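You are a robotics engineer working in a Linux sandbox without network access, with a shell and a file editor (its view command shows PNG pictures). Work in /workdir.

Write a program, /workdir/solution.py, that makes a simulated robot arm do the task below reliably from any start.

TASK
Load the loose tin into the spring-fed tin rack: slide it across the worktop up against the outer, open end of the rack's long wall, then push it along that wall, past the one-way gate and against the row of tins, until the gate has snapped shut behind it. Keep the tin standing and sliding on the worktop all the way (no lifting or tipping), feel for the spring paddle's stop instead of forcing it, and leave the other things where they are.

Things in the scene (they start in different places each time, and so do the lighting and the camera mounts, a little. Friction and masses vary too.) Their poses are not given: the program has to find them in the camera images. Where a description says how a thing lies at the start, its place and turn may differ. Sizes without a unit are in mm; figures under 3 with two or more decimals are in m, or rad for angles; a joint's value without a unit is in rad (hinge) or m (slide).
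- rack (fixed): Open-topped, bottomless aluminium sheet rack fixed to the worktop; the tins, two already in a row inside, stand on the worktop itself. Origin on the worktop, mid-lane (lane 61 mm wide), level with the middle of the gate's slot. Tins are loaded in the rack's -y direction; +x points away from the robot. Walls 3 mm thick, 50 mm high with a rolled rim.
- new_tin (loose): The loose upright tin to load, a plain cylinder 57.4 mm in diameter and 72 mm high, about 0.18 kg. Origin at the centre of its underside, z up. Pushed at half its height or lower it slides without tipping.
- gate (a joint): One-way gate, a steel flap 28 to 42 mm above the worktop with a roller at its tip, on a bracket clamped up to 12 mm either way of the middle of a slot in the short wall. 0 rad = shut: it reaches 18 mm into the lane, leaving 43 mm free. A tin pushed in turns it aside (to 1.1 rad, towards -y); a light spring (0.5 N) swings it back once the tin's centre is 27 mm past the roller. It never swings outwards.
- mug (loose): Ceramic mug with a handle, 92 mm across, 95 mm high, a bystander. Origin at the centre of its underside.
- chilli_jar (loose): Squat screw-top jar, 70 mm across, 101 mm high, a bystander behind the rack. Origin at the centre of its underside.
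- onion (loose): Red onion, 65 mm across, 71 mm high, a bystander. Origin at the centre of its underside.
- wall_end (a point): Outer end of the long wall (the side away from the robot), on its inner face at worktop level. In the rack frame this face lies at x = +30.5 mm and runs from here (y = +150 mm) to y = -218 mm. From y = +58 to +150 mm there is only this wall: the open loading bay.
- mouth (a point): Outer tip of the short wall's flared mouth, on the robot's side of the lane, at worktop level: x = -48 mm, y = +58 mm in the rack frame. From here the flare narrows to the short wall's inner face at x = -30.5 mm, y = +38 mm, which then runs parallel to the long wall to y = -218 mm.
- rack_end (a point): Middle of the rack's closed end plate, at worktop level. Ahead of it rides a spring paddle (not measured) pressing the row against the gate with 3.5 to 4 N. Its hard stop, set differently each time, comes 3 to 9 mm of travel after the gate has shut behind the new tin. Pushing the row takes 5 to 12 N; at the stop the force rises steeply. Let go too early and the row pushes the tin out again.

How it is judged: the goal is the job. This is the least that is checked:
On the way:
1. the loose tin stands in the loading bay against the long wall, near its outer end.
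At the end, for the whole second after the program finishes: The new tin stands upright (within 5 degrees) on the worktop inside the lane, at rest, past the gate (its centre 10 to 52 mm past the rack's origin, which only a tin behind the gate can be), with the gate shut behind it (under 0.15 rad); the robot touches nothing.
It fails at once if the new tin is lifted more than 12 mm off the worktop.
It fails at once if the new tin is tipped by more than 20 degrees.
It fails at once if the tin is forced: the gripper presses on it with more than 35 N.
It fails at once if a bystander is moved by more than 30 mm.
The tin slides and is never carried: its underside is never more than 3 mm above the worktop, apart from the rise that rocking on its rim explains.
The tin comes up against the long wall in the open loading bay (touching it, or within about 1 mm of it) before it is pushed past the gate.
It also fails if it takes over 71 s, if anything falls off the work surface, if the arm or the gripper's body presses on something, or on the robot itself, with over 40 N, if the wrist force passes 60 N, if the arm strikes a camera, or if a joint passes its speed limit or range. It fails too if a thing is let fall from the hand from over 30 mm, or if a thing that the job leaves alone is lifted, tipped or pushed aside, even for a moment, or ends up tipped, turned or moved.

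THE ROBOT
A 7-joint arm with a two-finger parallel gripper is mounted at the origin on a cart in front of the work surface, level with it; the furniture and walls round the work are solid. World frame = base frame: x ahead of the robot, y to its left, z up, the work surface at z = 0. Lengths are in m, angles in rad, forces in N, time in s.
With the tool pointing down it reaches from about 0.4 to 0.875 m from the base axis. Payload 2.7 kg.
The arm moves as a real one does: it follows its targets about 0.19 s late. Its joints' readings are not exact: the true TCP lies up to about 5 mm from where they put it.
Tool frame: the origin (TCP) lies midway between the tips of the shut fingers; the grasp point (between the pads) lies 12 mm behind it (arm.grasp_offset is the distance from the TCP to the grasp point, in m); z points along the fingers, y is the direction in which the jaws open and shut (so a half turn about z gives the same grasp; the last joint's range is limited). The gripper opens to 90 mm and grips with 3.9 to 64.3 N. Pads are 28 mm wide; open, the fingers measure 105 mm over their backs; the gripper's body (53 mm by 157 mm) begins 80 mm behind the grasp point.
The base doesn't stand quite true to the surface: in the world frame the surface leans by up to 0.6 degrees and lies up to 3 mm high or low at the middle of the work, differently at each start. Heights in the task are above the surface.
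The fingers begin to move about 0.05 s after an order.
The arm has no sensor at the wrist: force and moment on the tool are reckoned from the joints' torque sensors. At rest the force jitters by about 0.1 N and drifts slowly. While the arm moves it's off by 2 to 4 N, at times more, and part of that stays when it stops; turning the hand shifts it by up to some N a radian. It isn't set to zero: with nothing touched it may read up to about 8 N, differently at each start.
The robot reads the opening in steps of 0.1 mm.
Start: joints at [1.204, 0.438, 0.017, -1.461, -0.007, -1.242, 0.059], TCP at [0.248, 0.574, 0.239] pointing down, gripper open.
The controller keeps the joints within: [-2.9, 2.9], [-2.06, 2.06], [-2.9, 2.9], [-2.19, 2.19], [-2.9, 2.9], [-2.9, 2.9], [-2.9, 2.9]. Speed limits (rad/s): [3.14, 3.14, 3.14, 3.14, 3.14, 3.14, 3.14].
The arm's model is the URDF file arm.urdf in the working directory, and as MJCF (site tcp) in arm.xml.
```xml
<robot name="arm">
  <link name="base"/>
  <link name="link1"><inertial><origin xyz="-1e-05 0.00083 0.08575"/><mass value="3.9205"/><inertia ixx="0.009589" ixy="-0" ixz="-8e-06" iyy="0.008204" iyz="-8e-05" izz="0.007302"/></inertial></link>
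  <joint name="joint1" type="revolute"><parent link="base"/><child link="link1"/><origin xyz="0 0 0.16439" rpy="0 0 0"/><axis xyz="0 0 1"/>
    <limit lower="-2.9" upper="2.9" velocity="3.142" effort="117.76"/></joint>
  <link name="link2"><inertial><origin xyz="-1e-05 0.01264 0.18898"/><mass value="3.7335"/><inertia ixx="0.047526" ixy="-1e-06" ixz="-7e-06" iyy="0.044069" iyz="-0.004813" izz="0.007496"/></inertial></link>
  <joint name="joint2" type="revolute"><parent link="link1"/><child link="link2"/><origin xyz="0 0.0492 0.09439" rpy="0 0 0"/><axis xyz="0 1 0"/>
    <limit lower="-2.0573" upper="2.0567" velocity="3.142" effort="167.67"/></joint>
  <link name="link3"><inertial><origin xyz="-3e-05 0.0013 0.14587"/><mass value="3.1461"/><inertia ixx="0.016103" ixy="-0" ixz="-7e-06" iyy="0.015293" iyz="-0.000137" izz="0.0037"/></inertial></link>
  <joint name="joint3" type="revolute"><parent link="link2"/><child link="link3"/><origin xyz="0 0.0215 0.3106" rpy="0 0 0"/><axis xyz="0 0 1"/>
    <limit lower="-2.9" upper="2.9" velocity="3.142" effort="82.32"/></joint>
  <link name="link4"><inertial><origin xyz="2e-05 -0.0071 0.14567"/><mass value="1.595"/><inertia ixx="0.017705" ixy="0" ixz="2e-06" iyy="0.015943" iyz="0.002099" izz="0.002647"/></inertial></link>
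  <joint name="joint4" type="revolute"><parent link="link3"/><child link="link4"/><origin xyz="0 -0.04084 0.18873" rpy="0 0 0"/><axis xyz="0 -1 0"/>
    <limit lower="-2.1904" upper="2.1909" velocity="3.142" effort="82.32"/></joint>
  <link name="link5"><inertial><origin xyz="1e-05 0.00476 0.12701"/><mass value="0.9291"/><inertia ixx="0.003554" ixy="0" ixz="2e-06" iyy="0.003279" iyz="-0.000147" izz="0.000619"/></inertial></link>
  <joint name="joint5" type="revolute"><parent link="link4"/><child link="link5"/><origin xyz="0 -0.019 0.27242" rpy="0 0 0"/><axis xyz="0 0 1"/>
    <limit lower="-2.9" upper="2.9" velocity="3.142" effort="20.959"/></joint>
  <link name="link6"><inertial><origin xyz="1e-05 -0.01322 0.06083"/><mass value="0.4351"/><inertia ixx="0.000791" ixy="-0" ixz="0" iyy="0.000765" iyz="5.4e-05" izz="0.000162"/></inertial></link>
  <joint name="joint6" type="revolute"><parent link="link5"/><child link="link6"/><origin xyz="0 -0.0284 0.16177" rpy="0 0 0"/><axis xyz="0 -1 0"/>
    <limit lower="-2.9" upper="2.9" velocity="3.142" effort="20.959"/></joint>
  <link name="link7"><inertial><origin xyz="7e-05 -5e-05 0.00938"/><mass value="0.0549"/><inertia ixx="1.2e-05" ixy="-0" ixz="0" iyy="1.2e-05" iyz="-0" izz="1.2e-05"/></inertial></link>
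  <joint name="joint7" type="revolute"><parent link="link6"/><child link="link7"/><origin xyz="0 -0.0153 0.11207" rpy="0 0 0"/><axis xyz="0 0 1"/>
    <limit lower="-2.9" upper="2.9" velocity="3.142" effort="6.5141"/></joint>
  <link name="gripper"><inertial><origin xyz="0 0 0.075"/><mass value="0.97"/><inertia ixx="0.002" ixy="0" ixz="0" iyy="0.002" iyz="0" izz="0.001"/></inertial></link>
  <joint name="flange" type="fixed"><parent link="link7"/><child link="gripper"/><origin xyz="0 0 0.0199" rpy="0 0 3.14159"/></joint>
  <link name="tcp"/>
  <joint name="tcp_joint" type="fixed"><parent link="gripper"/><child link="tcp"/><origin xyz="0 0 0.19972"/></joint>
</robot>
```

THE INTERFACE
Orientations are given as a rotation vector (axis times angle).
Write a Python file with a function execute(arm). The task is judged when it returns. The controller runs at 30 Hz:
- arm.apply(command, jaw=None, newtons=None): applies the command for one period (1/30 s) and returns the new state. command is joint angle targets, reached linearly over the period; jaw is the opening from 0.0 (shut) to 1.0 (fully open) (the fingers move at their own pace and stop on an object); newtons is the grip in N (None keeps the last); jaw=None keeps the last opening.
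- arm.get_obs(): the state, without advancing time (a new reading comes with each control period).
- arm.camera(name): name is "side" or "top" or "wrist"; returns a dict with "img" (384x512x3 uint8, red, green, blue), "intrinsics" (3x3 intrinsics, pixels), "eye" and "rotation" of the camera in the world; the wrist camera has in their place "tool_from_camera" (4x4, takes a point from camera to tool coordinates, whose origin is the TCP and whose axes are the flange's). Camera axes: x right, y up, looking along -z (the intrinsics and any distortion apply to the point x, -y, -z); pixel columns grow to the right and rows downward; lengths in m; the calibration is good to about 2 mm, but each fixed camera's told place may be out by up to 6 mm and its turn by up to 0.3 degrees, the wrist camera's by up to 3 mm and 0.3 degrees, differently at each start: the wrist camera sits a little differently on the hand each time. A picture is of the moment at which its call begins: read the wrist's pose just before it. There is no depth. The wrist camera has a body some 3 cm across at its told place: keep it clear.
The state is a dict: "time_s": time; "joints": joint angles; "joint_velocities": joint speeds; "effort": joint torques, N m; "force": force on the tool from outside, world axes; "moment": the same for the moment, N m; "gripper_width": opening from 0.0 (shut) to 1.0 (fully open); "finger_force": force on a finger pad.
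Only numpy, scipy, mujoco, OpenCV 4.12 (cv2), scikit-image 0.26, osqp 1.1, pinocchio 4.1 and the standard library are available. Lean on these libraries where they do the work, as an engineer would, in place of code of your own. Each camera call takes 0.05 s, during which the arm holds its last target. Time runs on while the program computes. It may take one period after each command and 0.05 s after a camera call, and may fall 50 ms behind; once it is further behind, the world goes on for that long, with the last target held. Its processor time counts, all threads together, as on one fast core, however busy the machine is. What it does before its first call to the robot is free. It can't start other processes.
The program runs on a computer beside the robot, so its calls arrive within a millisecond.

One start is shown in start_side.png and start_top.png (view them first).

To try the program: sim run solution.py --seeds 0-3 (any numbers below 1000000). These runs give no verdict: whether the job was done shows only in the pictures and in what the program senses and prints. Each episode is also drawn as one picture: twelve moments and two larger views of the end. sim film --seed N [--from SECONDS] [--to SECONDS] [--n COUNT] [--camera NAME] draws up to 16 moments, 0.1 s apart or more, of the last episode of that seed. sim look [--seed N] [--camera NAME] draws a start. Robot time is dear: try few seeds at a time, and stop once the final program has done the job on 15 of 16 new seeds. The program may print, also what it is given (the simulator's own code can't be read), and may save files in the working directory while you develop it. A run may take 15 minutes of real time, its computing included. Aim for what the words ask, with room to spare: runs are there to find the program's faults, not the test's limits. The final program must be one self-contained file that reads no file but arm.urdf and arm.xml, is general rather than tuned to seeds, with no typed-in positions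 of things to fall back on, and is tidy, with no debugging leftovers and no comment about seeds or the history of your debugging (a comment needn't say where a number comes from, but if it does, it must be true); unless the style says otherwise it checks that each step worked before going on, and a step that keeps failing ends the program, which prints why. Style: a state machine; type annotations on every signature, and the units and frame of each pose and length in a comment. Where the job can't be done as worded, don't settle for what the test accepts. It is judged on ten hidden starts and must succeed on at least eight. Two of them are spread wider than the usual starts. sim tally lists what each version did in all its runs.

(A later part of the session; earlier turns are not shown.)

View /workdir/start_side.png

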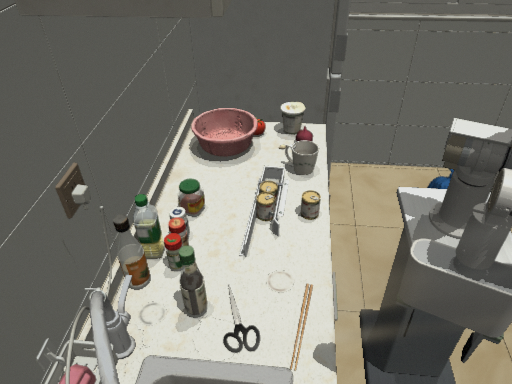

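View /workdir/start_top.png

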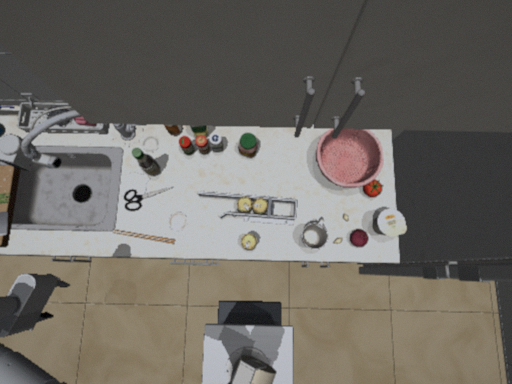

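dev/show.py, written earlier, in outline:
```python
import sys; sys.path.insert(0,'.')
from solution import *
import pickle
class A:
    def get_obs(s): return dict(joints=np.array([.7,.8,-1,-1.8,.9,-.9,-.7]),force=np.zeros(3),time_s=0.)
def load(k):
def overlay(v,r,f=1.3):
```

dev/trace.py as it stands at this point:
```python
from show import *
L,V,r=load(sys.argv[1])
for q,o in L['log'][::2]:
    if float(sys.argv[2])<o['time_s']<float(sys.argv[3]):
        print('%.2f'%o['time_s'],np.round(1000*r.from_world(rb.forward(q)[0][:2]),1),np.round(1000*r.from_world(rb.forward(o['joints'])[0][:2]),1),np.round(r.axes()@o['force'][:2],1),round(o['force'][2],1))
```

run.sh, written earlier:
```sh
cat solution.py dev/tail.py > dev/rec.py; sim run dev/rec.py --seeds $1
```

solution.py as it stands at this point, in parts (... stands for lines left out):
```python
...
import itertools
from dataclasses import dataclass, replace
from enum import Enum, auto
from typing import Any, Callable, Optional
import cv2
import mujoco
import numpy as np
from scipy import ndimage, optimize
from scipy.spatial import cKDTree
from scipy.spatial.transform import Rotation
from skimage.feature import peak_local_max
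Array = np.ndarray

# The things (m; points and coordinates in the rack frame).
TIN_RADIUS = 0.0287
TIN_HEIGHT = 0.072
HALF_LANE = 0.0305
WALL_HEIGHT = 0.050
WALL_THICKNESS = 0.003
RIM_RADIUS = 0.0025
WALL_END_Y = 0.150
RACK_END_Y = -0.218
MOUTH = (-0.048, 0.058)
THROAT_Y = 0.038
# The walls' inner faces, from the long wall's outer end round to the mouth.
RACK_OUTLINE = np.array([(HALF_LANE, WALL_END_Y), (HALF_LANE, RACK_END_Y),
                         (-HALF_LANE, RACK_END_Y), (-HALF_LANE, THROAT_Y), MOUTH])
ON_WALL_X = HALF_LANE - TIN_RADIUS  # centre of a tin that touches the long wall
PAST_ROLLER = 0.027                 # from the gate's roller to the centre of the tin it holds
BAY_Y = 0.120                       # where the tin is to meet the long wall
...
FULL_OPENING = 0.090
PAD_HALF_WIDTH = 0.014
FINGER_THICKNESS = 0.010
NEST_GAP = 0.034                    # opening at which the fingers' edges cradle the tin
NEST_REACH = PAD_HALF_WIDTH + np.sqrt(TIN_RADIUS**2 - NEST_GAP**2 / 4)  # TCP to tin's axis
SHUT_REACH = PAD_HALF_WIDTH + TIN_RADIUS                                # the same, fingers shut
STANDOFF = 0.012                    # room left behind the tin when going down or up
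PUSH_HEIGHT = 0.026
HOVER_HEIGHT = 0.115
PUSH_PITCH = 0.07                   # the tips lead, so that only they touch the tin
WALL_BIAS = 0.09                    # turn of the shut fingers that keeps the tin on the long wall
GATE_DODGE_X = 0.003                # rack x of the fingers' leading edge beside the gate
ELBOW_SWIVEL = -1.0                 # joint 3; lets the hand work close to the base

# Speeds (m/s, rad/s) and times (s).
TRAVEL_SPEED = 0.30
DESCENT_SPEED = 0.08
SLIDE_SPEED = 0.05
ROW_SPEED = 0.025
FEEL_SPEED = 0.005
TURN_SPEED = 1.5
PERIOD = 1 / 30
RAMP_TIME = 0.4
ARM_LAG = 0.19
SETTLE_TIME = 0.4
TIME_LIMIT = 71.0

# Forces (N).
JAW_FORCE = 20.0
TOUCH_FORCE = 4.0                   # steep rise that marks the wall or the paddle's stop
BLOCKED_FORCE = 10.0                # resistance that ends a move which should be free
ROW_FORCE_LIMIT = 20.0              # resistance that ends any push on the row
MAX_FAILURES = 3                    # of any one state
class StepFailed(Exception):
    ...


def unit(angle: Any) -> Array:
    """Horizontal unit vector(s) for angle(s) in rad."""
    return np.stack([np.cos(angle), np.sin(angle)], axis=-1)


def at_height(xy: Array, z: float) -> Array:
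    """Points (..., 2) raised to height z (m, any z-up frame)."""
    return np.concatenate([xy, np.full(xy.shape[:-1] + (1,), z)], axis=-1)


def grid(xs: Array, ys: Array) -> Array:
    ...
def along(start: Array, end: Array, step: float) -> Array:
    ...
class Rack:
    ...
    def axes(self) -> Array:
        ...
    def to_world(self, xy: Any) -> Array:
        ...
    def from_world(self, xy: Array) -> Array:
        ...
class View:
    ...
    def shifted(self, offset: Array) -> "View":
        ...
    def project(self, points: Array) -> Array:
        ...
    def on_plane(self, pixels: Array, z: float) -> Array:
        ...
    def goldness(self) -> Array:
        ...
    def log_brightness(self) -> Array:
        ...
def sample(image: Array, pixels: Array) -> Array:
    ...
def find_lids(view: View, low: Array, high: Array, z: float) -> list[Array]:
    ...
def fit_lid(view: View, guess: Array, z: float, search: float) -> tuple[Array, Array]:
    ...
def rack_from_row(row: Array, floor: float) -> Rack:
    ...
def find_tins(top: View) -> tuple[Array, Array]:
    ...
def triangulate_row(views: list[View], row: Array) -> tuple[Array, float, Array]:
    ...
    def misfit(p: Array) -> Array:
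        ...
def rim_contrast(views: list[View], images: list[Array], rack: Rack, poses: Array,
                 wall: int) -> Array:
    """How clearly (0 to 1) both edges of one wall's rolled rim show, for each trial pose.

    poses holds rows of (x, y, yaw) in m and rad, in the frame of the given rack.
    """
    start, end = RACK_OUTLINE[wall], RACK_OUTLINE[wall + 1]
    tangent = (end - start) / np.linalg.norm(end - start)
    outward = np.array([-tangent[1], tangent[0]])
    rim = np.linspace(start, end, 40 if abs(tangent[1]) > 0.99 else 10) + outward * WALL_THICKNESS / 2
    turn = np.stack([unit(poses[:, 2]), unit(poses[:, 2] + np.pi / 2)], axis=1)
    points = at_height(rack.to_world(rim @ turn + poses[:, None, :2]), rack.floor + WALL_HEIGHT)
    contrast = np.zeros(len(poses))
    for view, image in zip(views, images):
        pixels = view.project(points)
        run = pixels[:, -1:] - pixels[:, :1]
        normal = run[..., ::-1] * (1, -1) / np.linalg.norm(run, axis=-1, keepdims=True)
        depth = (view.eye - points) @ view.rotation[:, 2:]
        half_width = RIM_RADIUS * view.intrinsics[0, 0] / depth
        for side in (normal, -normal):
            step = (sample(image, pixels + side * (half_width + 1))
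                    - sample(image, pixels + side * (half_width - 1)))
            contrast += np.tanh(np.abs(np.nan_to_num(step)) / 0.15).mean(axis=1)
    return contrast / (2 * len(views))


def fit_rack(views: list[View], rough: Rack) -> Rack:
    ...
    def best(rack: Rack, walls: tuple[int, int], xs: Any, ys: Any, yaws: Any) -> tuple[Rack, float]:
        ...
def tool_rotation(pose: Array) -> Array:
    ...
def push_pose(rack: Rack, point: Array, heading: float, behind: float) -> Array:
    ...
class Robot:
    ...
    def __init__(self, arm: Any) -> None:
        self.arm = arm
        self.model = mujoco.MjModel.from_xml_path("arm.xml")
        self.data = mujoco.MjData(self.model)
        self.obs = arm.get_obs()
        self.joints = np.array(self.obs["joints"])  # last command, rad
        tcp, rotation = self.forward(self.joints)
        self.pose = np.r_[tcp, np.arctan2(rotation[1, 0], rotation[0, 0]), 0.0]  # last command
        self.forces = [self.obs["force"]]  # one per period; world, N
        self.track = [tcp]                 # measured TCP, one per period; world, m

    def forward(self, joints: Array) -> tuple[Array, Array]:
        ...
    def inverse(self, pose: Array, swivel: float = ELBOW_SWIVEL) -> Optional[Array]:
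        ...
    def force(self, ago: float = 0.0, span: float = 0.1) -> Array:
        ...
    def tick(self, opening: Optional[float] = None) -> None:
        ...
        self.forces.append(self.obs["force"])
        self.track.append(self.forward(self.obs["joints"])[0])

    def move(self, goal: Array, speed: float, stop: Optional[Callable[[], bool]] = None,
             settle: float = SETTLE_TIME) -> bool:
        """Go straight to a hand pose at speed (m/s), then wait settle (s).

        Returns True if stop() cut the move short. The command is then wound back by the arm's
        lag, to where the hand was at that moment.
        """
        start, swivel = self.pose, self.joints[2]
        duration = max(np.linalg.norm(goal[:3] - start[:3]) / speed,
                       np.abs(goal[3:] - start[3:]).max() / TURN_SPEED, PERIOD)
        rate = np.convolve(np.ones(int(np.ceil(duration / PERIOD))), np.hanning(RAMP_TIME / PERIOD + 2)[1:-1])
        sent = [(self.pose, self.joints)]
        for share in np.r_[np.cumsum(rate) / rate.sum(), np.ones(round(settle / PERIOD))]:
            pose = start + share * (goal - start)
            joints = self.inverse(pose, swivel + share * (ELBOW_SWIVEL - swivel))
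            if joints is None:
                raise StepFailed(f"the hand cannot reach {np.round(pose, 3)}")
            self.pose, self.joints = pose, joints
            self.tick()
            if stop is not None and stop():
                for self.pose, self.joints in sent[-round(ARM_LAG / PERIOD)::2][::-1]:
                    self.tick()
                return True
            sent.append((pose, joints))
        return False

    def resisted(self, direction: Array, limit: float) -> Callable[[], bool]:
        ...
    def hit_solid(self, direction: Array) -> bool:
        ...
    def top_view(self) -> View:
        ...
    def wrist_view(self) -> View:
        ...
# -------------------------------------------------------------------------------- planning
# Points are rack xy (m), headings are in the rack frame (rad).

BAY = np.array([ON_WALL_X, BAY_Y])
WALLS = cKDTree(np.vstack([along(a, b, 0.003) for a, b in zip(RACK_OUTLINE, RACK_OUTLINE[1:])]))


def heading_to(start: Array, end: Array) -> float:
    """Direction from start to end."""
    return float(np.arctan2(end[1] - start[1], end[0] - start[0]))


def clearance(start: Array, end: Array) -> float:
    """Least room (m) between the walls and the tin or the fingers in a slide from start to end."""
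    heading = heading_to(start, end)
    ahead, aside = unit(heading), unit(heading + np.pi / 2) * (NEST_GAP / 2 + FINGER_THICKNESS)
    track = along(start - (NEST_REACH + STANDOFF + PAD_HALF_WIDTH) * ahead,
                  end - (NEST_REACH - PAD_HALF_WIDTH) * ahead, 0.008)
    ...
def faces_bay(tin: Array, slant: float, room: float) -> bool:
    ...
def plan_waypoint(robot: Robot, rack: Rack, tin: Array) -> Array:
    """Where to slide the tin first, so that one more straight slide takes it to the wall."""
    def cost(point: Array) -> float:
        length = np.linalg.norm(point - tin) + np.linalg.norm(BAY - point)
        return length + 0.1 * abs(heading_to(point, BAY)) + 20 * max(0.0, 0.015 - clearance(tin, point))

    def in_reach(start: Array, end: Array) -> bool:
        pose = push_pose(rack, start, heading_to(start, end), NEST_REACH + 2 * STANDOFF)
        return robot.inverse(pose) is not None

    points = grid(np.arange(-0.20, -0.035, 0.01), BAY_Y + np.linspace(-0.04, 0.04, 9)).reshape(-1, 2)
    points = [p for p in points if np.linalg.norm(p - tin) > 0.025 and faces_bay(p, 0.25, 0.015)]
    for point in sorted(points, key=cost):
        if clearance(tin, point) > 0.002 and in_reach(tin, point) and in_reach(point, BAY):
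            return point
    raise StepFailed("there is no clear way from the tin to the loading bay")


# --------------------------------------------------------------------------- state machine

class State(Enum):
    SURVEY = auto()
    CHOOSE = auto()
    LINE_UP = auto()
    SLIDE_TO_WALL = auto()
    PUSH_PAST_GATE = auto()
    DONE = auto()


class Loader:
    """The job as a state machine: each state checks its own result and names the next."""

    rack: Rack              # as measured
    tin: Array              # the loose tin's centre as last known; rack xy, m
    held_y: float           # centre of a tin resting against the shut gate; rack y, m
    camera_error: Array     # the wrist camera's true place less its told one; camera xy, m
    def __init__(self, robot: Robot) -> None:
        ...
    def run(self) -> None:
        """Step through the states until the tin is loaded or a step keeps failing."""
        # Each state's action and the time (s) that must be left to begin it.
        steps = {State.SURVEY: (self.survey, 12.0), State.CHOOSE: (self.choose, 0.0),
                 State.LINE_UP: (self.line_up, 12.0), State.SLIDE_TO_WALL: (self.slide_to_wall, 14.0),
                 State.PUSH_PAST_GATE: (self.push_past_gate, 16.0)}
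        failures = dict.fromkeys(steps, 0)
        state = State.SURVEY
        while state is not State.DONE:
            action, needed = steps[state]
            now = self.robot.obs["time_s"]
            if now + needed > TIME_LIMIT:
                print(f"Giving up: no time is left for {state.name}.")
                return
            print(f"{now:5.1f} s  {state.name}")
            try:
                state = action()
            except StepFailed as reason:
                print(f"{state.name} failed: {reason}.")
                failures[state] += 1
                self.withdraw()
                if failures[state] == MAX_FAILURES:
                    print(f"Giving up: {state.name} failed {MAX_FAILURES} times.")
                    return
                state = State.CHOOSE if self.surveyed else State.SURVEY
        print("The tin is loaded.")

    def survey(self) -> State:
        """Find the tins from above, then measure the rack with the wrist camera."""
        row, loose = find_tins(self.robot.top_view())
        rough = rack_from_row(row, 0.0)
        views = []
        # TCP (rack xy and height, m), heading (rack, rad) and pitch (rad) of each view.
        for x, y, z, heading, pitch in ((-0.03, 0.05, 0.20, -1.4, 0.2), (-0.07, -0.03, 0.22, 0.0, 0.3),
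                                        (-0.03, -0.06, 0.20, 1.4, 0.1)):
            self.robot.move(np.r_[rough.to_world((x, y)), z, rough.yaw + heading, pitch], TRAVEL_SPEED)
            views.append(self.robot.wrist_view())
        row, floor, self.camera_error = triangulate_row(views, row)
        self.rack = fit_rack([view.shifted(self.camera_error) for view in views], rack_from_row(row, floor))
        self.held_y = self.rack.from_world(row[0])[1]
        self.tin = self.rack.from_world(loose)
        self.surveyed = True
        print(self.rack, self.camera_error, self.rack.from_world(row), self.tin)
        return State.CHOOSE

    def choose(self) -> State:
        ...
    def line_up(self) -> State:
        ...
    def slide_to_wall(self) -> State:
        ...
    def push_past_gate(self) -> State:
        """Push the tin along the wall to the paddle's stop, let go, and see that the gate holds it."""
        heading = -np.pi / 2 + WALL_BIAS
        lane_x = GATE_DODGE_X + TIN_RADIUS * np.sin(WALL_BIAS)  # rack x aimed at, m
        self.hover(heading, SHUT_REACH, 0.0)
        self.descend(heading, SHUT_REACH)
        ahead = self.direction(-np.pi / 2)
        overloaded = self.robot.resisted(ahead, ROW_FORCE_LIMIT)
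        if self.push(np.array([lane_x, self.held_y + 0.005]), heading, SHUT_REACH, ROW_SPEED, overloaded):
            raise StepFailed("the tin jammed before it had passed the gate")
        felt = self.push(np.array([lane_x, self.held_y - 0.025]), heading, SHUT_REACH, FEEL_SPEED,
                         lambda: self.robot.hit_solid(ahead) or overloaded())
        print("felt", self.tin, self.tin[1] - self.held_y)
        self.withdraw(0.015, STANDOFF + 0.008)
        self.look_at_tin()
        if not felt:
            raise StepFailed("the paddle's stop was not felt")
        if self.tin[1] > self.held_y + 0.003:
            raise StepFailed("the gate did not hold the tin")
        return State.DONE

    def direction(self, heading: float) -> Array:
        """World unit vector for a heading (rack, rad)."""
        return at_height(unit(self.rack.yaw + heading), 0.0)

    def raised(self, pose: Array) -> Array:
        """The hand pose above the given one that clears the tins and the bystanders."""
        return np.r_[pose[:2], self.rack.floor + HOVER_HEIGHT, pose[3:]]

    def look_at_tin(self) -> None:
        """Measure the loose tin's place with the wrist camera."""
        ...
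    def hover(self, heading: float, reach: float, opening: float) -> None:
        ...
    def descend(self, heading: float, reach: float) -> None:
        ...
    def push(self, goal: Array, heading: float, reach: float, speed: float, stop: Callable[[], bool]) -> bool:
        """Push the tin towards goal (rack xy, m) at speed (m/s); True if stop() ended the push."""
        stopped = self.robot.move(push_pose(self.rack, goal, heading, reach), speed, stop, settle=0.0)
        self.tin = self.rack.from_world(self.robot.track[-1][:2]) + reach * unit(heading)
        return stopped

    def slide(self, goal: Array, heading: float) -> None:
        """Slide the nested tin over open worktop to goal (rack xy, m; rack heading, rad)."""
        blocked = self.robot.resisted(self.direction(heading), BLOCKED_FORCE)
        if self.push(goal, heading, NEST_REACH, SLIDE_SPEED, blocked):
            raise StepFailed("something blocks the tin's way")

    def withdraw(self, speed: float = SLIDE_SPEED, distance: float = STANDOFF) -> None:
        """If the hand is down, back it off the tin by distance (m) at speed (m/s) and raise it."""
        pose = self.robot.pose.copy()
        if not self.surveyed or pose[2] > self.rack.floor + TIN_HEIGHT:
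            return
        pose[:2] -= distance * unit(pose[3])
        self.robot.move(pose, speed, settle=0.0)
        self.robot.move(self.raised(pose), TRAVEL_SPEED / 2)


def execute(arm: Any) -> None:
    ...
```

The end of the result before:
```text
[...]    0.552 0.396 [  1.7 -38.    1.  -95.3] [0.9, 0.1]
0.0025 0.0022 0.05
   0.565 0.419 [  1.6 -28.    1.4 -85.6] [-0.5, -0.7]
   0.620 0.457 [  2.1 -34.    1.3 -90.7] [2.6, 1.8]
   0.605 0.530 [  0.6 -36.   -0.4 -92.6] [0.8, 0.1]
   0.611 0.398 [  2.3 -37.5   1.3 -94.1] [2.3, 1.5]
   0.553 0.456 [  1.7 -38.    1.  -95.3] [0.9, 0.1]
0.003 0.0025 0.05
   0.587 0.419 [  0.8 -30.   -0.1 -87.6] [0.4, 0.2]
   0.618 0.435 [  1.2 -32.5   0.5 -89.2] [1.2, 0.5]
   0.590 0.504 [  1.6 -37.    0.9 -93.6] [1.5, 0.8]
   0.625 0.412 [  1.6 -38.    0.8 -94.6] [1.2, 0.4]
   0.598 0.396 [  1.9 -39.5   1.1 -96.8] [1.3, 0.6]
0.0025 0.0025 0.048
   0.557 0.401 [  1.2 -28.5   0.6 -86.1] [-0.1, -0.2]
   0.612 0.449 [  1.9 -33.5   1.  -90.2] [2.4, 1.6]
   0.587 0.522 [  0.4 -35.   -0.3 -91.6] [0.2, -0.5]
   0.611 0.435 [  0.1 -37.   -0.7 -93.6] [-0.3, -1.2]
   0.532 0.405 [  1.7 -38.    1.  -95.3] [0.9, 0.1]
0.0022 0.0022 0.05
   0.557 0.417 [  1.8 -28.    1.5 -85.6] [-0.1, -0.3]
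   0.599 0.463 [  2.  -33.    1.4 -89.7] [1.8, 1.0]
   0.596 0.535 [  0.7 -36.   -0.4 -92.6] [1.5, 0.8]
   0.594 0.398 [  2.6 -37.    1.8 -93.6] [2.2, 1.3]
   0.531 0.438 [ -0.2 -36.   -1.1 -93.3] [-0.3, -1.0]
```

```bash
cd /workdir; cp solution.py dev/v2.py; python3 - <<'E'
s=open('solution.py').read()
def R(a,b):
    global s
    assert s.count(a)==1,a
    s=s.replace(a,b)
R('RIM_RADIUS = 0.0025\n','RIM_RADIUS = 0.0025\nRIM_OFFSET = 0.003                  # from a wall\'s inner face out to the axis of its rim\n')
R('outward * WALL_THICKNESS / 2','outward * RIM_OFFSET')
R('WALL_BIAS = 0.09 ','WALL_BIAS = 0.15 ')
R('''GATE_DODGE_X = 0.003                # rack x of the fingers' leading edge beside the gate
''','''GATE_DODGE = 0.002                  # shift of the shut fingers away from the gate
''')
R('''ARM_LAG = 0.19
''','''ARM_LAG = 0.19
TRIM_TIME = 0.7                     # time constant of the sideways steering
''')
R('''        self.forces = [self''','''        self.trim = np.zeros(2)            # added to the commanded TCP; world xy, m
        self.forces = [self''')
R('''             settle: float = SETTLE_TIME) -> bool:''','''             settle: float = SETTLE_TIME, steer: bool = False) -> bool:''')
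R('''        Returns True if stop() cut the move short.''','''        With steer, the sideways error that load and joint friction cause is trimmed out.
        Returns True if stop() cut the move short.''')
R('''        sent = [(self.pose''','''        aside = unit(heading_to(start, goal) + np.pi / 2)
        sent = [(self.pose''')
R('''            joints = self.inverse(pose, swivel + share''','''            drift = aside * ((start[:2] - self.track[-1][:2]) @ aside) if steer else -self.trim
            self.trim = np.clip(self.trim + drift * PERIOD / TRIM_TIME, -MAX_TRIM, MAX_TRIM)
            joints = self.inverse(pose + np.r_[self.trim, 0, 0, 0], swivel + share''')
R('''ELBOW_SWIVEL = -1.0 ''','''MAX_TRIM = 0.003                    # most that the sideways steering may add to a command
ELBOW_SWIVEL = -1.0 ''')
h='''def heading_to(start: Array, end: Array) -> float:
    """Direction from start to end."""
    return float(np.arctan2(end[1] - start[1], end[0] - start[0]))


'''
R(h,'')
R('def at_height(',h.replace('Direction from start to end.','Horizontal direction (rad) from start to end, in their frame.')+'def at_height(')
R('''((-0.03, 0.05, 0.20, -1.4, 0.2),''','''((0.0, 0.025, 0.13, -1.5, 0.38),''')
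R('''            self.robot.move(np.r_[rough.to_world((x, y)), z, rough.yaw + heading, pitch], TRAVEL_SPEED)
''','''            poses.append(np.r_[rough.to_world((x, y)), z, rough.yaw + heading, pitch])
            self.robot.move(poses[-1], TRAVEL_SPEED)
''')
R('        views = []\n','        poses, views = [], []\n')
R('''        self.rack = fit_rack([view.shifted(self.camera_error) for view in views], rack_from_row(row, floor))
        self.held_y = self.rack.from_world(row[0])[1]
''','''        views = [view.shifted(self.camera_error) for view in views]
        self.rack = fit_rack(views, rack_from_row(row, floor))
        self.gate_pose, self.gate_view = poses[0], views[0]
        self.held = self.rack.from_world(fit_lid(views[0], row[0], floor + TIN_HEIGHT, 0.02)[0])
''')
R('''    held_y: float           # centre of a tin resting against the shut gate; rack y, m
''','''    held: Array             # centre of a tin wedged between shut gate and long wall; rack xy, m
    gate_pose: Array        # hand pose from which the gate is inspected
    gate_view: View         # the shut gate, seen from there before loading
''')
a=s.index('        lane_x = GATE_DODGE_X'); b=s.index('    def direction(')
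s=s[:a]+'''        self.hover(heading, SHUT_REACH, 0.0)
        self.descend(heading, SHUT_REACH)
        ahead = self.direction(-np.pi / 2)
        overloaded = self.robot.resisted(ahead, ROW_FORCE_LIMIT)
        if self.push(self.held + (GATE_DODGE, 0.005), heading, SHUT_REACH, ROW_SPEED, overloaded):
            raise StepFailed("the tin jammed before it had passed the gate")
        felt = self.push(self.held + (GATE_DODGE, -0.025), heading, SHUT_REACH, FEEL_SPEED,
                         lambda: self.robot.hit_solid(ahead) or overloaded())
        print("felt", self.tin - self.held, self.robot.trim)
        self.look_at_tin()
        self.robot.move(push_pose(self.rack, self.held + (GATE_DODGE, 0.004), heading, SHUT_REACH),
                        RELEASE_SPEED, settle=0.0, steer=True)
        self.withdraw()
        if not felt:
            raise StepFailed("the paddle's stop was not felt")
        return State.CHECK_GATE

    def check_gate(self) -> State:
        """See that the new tin and the gate lie as the row's outer tin and the gate did before."""
        self.robot.move(self.gate_pose, TRAVEL_SPEED)
        self.look_at_tin()
        print("rest", self.tin - self.held)
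        if abs(self.tin[1] - self.held[1]) > 0.0015:
            raise StepFailed("the tin does not rest where the shut gate would hold it")
        return State.DONE

'''+s[b:]
R("to the paddle's stop, let go, and see that the gate holds it.","until the paddle's stop is felt, then ease off.")
R('FEEL_SPEED = 0.005\n','RELEASE_SPEED = 0.015\nFEEL_SPEED = 0.005\n')
R('    DONE = auto()','    CHECK_GATE = auto()\n    DONE = auto()')
R('(self.push_past_gate, 16.0)}','(self.push_past_gate, 16.0), State.CHECK_GATE: (self.check_gate, 2.0)}')
R('speed, stop, settle=0.0)','speed, stop, settle=0.0, steer=True)')
R('''def withdraw(self, speed: float = SLIDE_SPEED, distance: float = STANDOFF) -> None:
        """If the hand is down, back it off the tin by distance (m) at speed (m/s) and raise it."""''','''def withdraw(self) -> None:
        """If the hand is down, back it off the tin and raise it."""''')
R('-= distance * unit','-= STANDOFF * unit')
R('move(pose, speed, settle=0.0)','move(pose, SLIDE_SPEED, settle=0.0)')
open('solution.py','w').write(s)
E
sed -i 's/ld.held_y/ld.held/' dev/tail.py; for s in 38 20 22; do bash dev/run.sh $s; done
```

```text
seed 38: ran (46.22 s, 0.1 s of it while the program computed)
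  peaks (forces smoothed over 0.04 s; joint_speed as a share of its limit): {'wrist_N': 12.38, 'joint_speed': 0.61}
  printed:
      0.0 s  SURVEY
    contrast 0.6350494374831517 0.4573736824095249
    Rack(origin=array([0.6414, 0.0644]), yaw=np.float64(-0.02241256098966022), floor=0.002795902044024177) [-0.0013  0.0017] [[ 0.0016 -0.0375]
     [ 0.0009 -0.0945]] [-0.0457  0.1906]
      6.5 s  CHOOSE
      6.5 s  LINE_UP
    tin [-0.045   0.1888]
    tin [-0.0402  0.1215]
     15.8 s  CHOOSE
     15.8 s  SLIDE_TO_WALL
    tin [-0.0394  0.1221]
    felt [0.0021 0.12  ]
    tin [0.0008 0.1205]
     25.3 s  PUSH_PAST_GATE
    tin [0.0002 0.1201]
    felt [ 0.0021 -0.0068] [-0.0003  0.    ]
    tin [ 0.0013 -0.0432]
     43.8 s  CHECK_GATE
    tin [ 0.0014 -0.0374]
    rest [-0.     -0.0003]
    The tin is loaded.
    key 3454699
seed 38 drawn, picture: /workdir/pics/film_9_38.png
1 run
seed 20: ran (39.32 s)
  peaks (forces smoothed over 0.04 s; joint_speed as a share of its limit): {'wrist_N': 15.48, 'joint_speed': 0.65}
  printed:
      0.0 s  SURVEY
    contrast 0.5689192290107409 0.3759471010416746
    Rack(origin=array([ 0.628, -0.044]), yaw=np.float64(0.005701195760968648), floor=0.001877432529508428) [-0.0005  0.0005] [[ 0.0021 -0.039 ]
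     [ 0.0013 -0.0964]] [-0.1272  0.1408]
      6.8 s  CHOOSE
      6.8 s  SLIDE_TO_WALL
    tin [-0.1214  0.1448]
    felt [0.0034 0.1197]
    tin [0.0019 0.1199]
     18.5 s  PUSH_PAST_GATE
    tin [0.0014 0.1197]
    felt [ 0.0025 -0.0088] [-0.003 -0.   ]
    tin [ 0.001  -0.0466]
     36.9 s  CHECK_GATE
    tin [ 0.0019 -0.0389]
    rest [-0.     -0.0001]
    The tin is loaded.
    key 3689386
seed 20 drawn, picture: /workdir/pics/film_10_20.png
1 run
seed 22: ran (47.12 s, 0.07 s of it while the program computed)
  peaks (forces smoothed over 0.04 s; joint_speed as a share of its limit): {'wrist_N': 10.63, 'joint_speed': 0.61}
  printed:
      0.0 s  SURVEY
    contrast 0.6109523822863896 0.4453761298209429
    Rack(origin=array([0.6452, 0.0426]), yaw=np.float64(0.05683015178761438), floor=-0.0014719587254199249) [-0.0012  0.0003] [[ 0.0016 -0.0175]
     [ 0.0009 -0.0744]] [-0.124  -0.0457]
      6.6 s  CHOOSE
      6.6 s  LINE_UP
    tin [-0.117  -0.0445]
    tin [-0.0907  0.1184]
     16.3 s  CHOOSE
     16.3 s  SLIDE_TO_WALL
    tin [-0.0905  0.1191]
    felt [0.0024 0.12  ]
    tin [0.0007 0.1202]
     27.0 s  PUSH_PAST_GATE
    tin [0.001  0.1205]
    felt [ 0.0024 -0.0081] [-0.0002 -0.    ]
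    tin [ 0.0012 -0.0235]
     44.7 s  CHECK_GATE
    tin [ 0.0013 -0.0173]
    rest [-0.     -0.0002]
    The tin is loaded.
    key 3783445
seed 22 drawn, picture: /workdir/pics/film_11_22.png
1 run
```

```bash
cd /workdir; python3 dev/show.py 3454699 3689386 3783445; cat > dev/s5.py <<'E'
from show import *
rows=[]
for k in sys.argv[1:]:
    L,V,r=load(k); T=[V[0].img,V[-2].img]
    for i in (0,-1):
        v=V[i].shifted(L['ce']); G=grid(np.linspace(.045,-.045,384),np.linspace(.07,-.04,470)+L['held'][1])
        T.append(cv2.remap(v.img,v.project(at_height(r.to_world(G),r.floor+.042)).astype('f4'),None,cv2.INTER_CUBIC))
    rows.append(cv2.convertScaleAbs(np.hstack(T),alpha=1.4))
cv2.imwrite('m.png',np.vstack(rows)[...,::-1])
E
python3 dev/s5.py 3454699 3689386 3783445
```

View /workdir/m.png

View /workdir/m2.png

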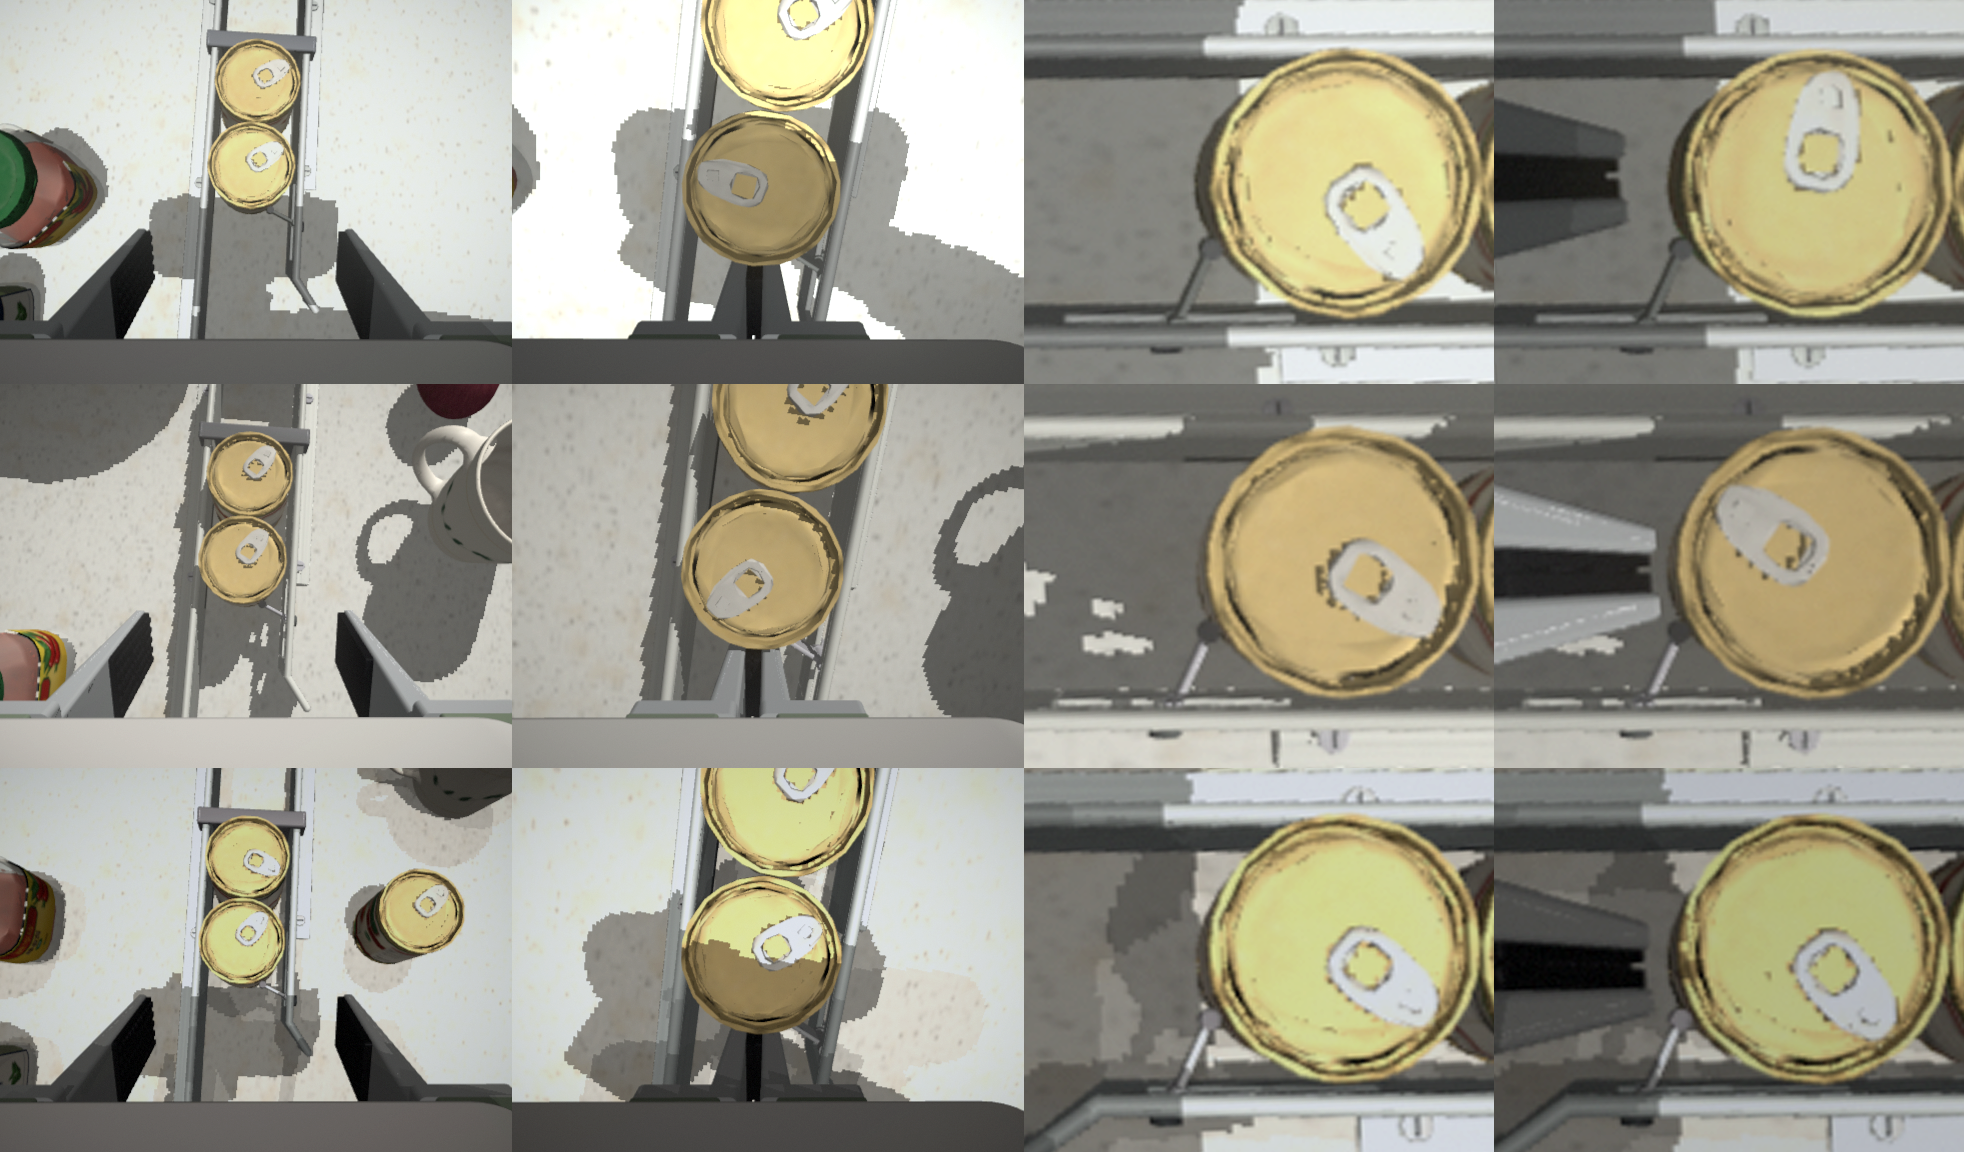

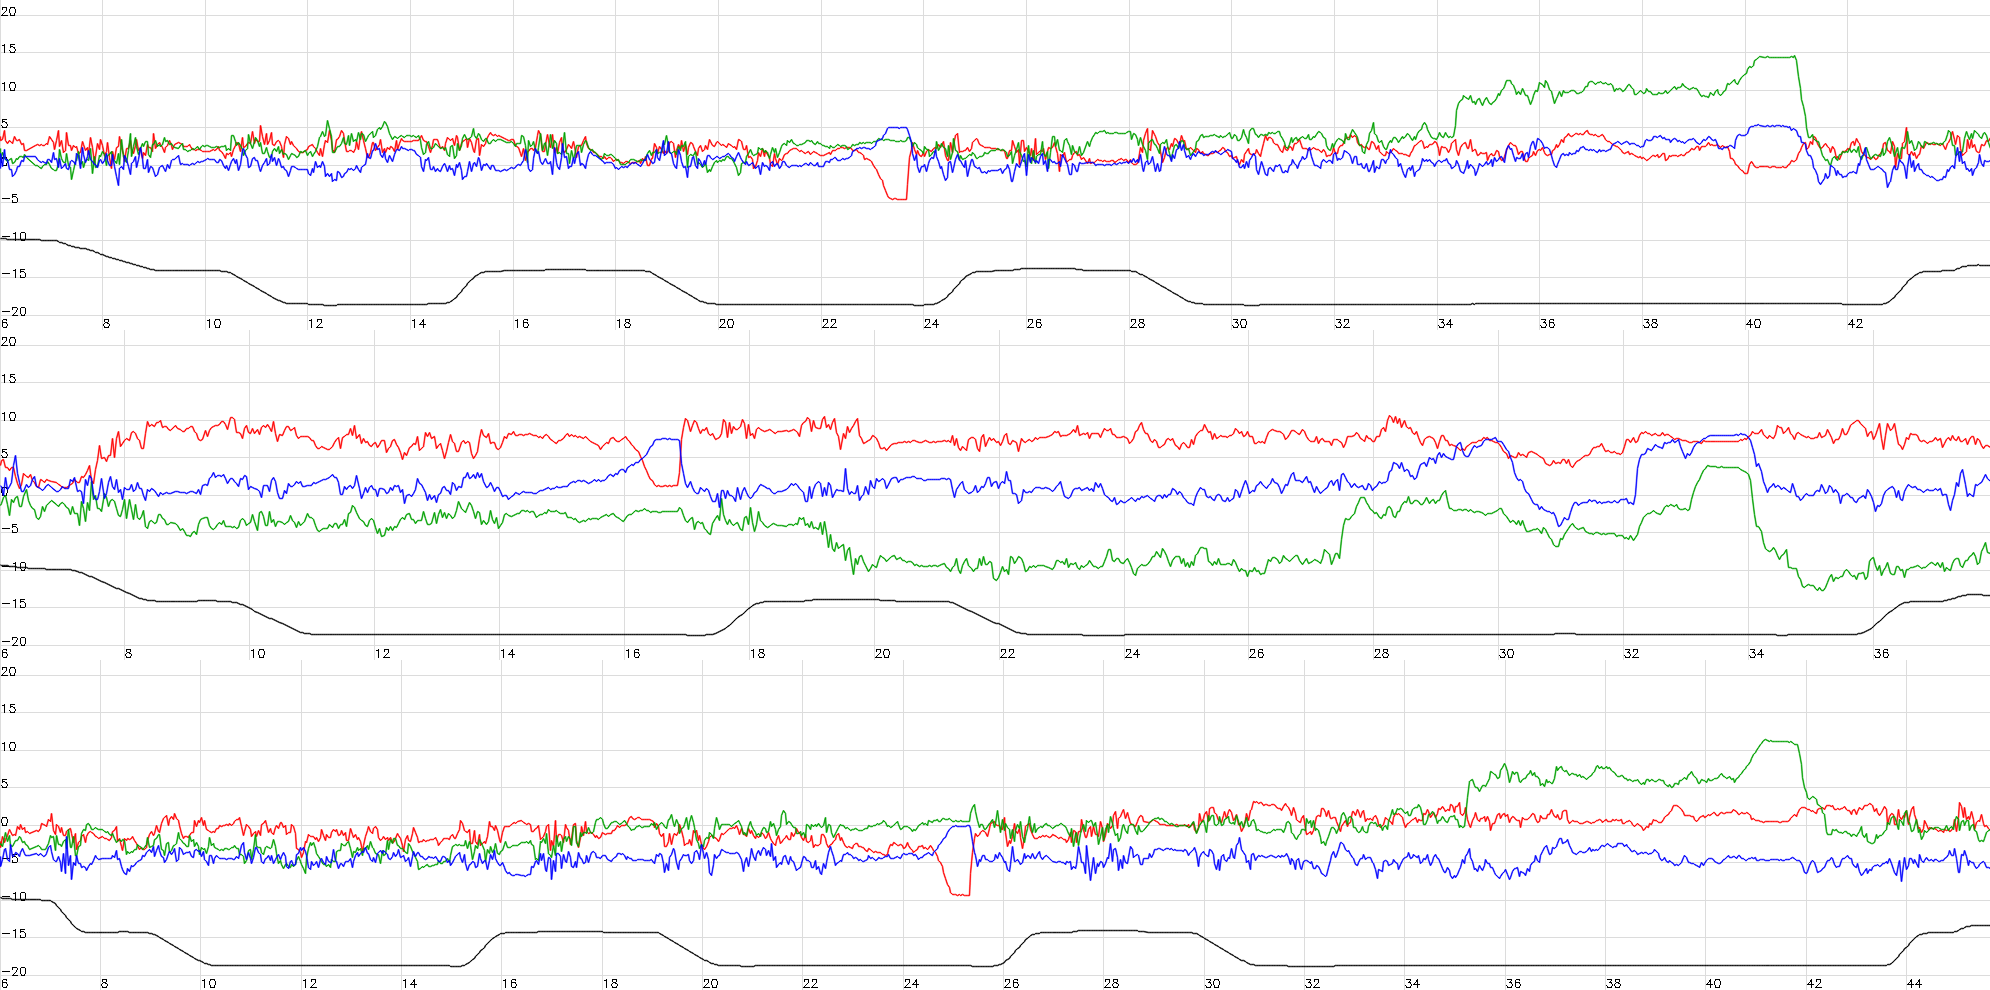

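```bash
cd /workdir; cat > dev/trace.py <<'E'
from show import *
L,V,r=load(sys.argv[1])
for q,o in L['log'][::int(sys.argv[4])]:
    if float(sys.argv[2])<o['time_s']<float(sys.argv[3]):
        f=lambda q:np.round(1000*np.r_[r.from_world(rb.forward(q)[0][:2]),rb.forward(q)[0][2]-r.floor],1)
        print('%.2f'%o['time_s'],f(q),f(o['joints']),np.round(np.r_[r.axes()@o['force'][:2],o['force'][2]],1),np.round(1000*(q-o['joints']),1))
E
python3 dev/trace.py 3689386 22 36.5 8
```

```text
22.25 [ -6.8 173.8  26.4] [ -7.  174.2  34.2] [ 7.1 -9.2  0.2] [-0.6 12.6 -0.5 -3.  14.3  7.6 -8. ]
22.52 [ -6.8 173.8  26. ] [ -7.  174.4  26.4] [ 7.1 -9.6  0.4] [-0.6  1.  -0.5 -0.3  1.5  0.8 -0.8]
22.78 [ -6.7 172.3  26. ] [ -6.9 174.5  26. ] [ 7.8 -9.7  0.9] [-2.7  0.1 -0.5 -0.9  0.1  0.5 -2.4]
23.05 [ -6.5 165.9  26. ] [ -6.9 170.9  25.6] [ 8.  -9.2 -0.2] [-6.6 -1.4 -0.5 -2.3  0.2  1.4 -7.1]
23.32 [ -6.2 159.3  26. ] [ -6.8 163.6  24.9] [ 8.  -9.4  0.5] [-6.  -2.7 -0.5 -2.2  0.4  1.4 -7.7]
23.58 [ -5.9 152.6  26. ] [ -6.6 157.1  24.2] [ 8.2 -9.8  1. ] [-6.3 -4.  -0.5 -2.4 -0.3  1.5 -7.7]
23.85 [ -5.6 146.   26. ] [ -6.5 150.2  23.9] [ 8.1 -8.9 -0.4] [-6.3 -4.5 -0.6 -1.9 -0.   1.3 -7.7]
24.12 [ -5.4 139.3  26. ] [ -5.8 143.8  25.4] [ 7.1 -9.6 -0.4] [-6.1 -1.6 -0.5 -1.9  0.3  1.3 -7.7]
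24.38 [ -5.3 132.7  26. ] [ -5.5 137.3  25.8] [ 8.2 -9.3 -0.1] [-6.1 -0.9 -0.6 -2.1  0.6  1.3 -7.8]
24.65 [ -5.3 126.   26. ] [ -5.4 130.9  25.8] [ 6.8 -7.5  0.1] [-6.2 -0.8 -0.5 -2.  -0.2  1.3 -7.7]
24.92 [ -5.2 119.4  26. ] [ -5.1 123.5  26.3] [ 6.7 -9.1  0.3] [-6.3 -0.8  0.8 -1.9  0.1  1.2 -7.8]
25.18 [ -5.2 112.7  26. ] [ -5.1 116.7  26.3] [ 8.2 -7.7  0.4] [-6.4 -0.7  0.8 -1.7  0.5  1.2 -7.7]
25.45 [ -5.  106.1  26. ] [ -5.  110.2  26.3] [ 8.2 -8.9 -0.7] [-6.5 -0.6  0.8 -1.4 -0.1  1.1 -7.7]
25.72 [-4.9 99.4 26. ] [ -4.9 103.5  26.3] [ 8.  -9.4 -0.5] [-6.6 -0.5  0.8 -1.4  0.1  1.  -7.6]
25.98 [-4.8 92.8 26. ] [-4.8 96.8 26.3] [  8.4 -10.8   1.2] [-6.7 -0.5  0.8 -1.2  0.5  0.9 -7.6]
26.25 [-4.6 86.1 26. ] [-4.5 90.3 26.3] [  6.8 -10.5   1.2] [-6.8 -0.4  0.8 -1.  -0.2  0.9 -7.5]
26.52 [-4.4 79.5 26. ] [-4.4 83.5 26.3] [ 8.4 -8.9  0.3] [-6.8 -0.3  0.8 -0.9  0.3  0.8 -7.5]
26.78 [-4.3 72.8 26. ] [-4.3 76.8 26.3] [ 8.3 -8.   2. ] [-6.9 -0.3  0.8 -0.7  0.7  0.7 -7.5]
27.05 [-4.1 66.2 26. ] [-4.  70.3 26.3] [ 7.1 -8.6  0.3] [-6.9 -0.2  0.8 -0.6  0.   0.6 -7.5]
27.32 [-3.9 59.5 26. ] [-4.  63.5 26.3] [ 6.5 -9.3  1.9] [-7.  -0.2  0.8 -0.4  0.5  0.6 -7.4]
27.58 [-3.7 52.9 26. ] [-3.4 58.7 26.4] [ 7.7 -3.3  1.8] [-8.3  0.3  0.7 -0.6 -2.4  1.2 -7.4]
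27.85 [-3.8 46.2 26. ] [-3.1 52.9 26.5] [ 7.2 -0.3  0.8] [-9.   0.2  0.7 -1.4 -2.8  2.1 -7.4]
28.12 [-3.8 39.6 26. ] [-3.  46.6 26.5] [ 8.7 -3.1  1.5] [-9.1  0.1  0.7 -1.9 -2.9  2.9 -7.4]
28.38 [-3.7 32.9 26. ] [-3.4 40.1 26.5] [ 9.6 -2.2  4.1] [-9.4  0.5  0.7 -1.2 -3.   3.5 -7.3]
28.65 [-3.5 26.3 26. ] [-3.4 33.6 26.6] [ 8.1 -0.8  2.1] [-9.6  0.8  0.7 -0.6 -3.   3.8 -7.1]
28.92 [-3.2 19.6 26. ] [-3.5 26.9 26.6] [ 7.6 -0.7  4.8] [-9.8  1.2  0.7  0.4 -2.8  3.9 -7. ]
29.18 [-2.7 13.  26. ] [-3.7 20.2 26.6] [ 7.3 -0.7  5. ] [-10.1   1.8   0.7   1.9  -2.7   3.8  -6.9]
29.45 [-2.2  8.5 26. ] [-4.  13.5 26.6] [ 5.9 -2.   5.3] [-7.1  2.5  0.8  3.8 -2.8  3.3 -3.8]
29.72 [-1.6  8.3 26. ] [-4.1 10.5 26.5] [ 7.3 -2.3  6.6] [-3.2  3.2  0.7  5.5 -2.9  2.6 -0. ]
29.98 [-1.   7.2 26. ] [-4.2  9.6 26.5] [ 7.  -2.   7.1] [-4.1  4.   0.7  7.4 -2.9  1.9 -0.6]
30.25 [-0.3  5.8 26. ] [-3.9  7.9 26.6] [ 5.  -3.6  3. ] [-4.   4.6  0.7  8.5 -2.7  1.1 -0.9]
30.52 [ 0.1  4.5 26. ] [-3.4  6.1 26.8] [ 5.8 -4.8 -0.6] [-3.6  5.2  0.7  8.9 -2.6  0.6 -1. ]
30.78 [ 0.4  3.2 26. ] [-3.1  4.5 27. ] [ 4.1 -5.2 -2.2] [-3.2  5.5  0.6  9.  -2.5  0.2 -1.1]
31.05 [ 0.2  1.8 26. ] [ 0.1  3.3 28.2] [ 4.7 -5.2 -3. ] [-1.5  5.3  0.7  2.8 -2.3  0.4 -1.6]
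31.32 [-0.9  0.5 26. ] [ 0.6  2.5 27.4] [ 4.7 -4.5 -1.1] [-1.2  1.6  0.7 -2.4 -2.4  2.  -2.1]
31.58 [-2.1 -0.8 26. ] [ 0.6  1.9 27.4] [ 6.5 -5.  -1.1] [-1.2  0.2  0.7 -5.6 -2.3  3.5 -2.1]
31.85 [-3.3 -2.2 26. ] [ 0.8  1.1 27.4] [ 5.8 -5.1 -0.8] [-1.3 -1.1  0.7 -8.8 -2.3  4.1 -2.2]
32.12 [-4.6 -3.5 26. ] [ 0.6 -0.5 27.1] [ 7.  -5.4 -1. ] [ -1.1  -2.5   0.7 -10.6  -2.2   2.6  -2.2]
32.38 [-5.4 -4.8 26. ] [-1.  -1.9 26.5] [ 8.2 -2.5  6.2] [-1.9 -3.2  0.8 -9.1 -2.2  2.1 -1.9]
32.65 [-5.5 -6.2 26. ] [-1.8 -3.  26.2] [ 8.  -1.6  7. ] [-2.6 -3.3  0.8 -7.8 -2.1  2.  -1.4]
32.92 [-5.5 -7.5 26. ] [-1.9 -4.3 26.1] [ 7.3 -1.9  6.4] [-2.8 -3.2  0.8 -7.5 -2.   2.  -1.4]
33.18 [-5.5 -8.8 26. ] [-2.  -5.3 26.1] [7.1 1.7 7. ] [-3.3 -3.1  0.7 -7.3 -2.   2.2 -1.3]
33.50 [-5.5 -8.3 26. ] [-2.  -5.4 26.1] [7.2 3.7 8. ] [-2.1 -3.1  0.7 -7.5 -2.1  2.3  0.9]
33.77 [-5.5 -6.1 26. ] [-2.  -5.4 26.1] [7.1 3.7 8. ] [ 1.6 -3.2  0.7 -7.8 -2.3  2.3  4.4]
34.03 [-5.5 -2.2 26. ] [-2.  -5.4 26.1] [7.9 1.9 7.3] [ 8.  -3.4  0.7 -8.3 -2.6  2.1  6.8]
34.30 [-5.5  1.8 26. ] [-2.7 -4.7 25.6] [ 7.6 -7.5  0.4] [11.5 -3.7  0.8 -6.1 -2.5 -0.7  6.2]
34.57 [-4.9  5.7 26. ] [-5.1  0.9 24.7] [ 8.1 -8.   1. ] [ 6.5 -3.2  0.8 -0.1 -1.2 -1.6  5.3]
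34.83 [-3.9  7.4 26. ] [-4.9  4.8 25.6] [  8.  -11.2  -0.7] [ 1.4 -0.2  0.8  3.1  0.4 -3.1  2.4]
35.10 [-3.8 10.2 26. ] [-4.9  6.1 25.5] [  7.7 -12.7   0.6] [ 4.4 -0.1  0.2  3.1  0.2 -3.3  4. ]
35.37 [-4.8 18.7 26. ] [-5.  13.5 25.1] [  6.8 -11.5   0.4] [ 8.7 -1.3 -0.6 -0.2 -0.6 -0.4  7.5]
35.63 [-4.7 19.3 27.9] [-4.5 19.4 25.9] [  9.3 -10.6  -0.4] [ 0.5 -2.7 -0.6  0.7 -4.1 -2.2  3. ]
35.90 [-4.6 19.3 58.1] [-6.  18.9 35.9] [  7.8 -10.8   0.7] [  1.3 -35.   -0.6  11.1 -37.9 -19.6  22.4]
36.17 [-4.5 19.3 97.4] [-4.4 19.7 71.7] [  6.1 -10.   -0. ] [  0.8 -38.6  -0.6  15.4 -44.1 -27.9  27. ]
36.43 [ -4.4  19.3 115. ] [ -3.9  19.9 105.9] [  6.5 -10.1  -0.6] [  0.1 -12.6  -0.5   6.4 -16.  -11.5  10.2]
```

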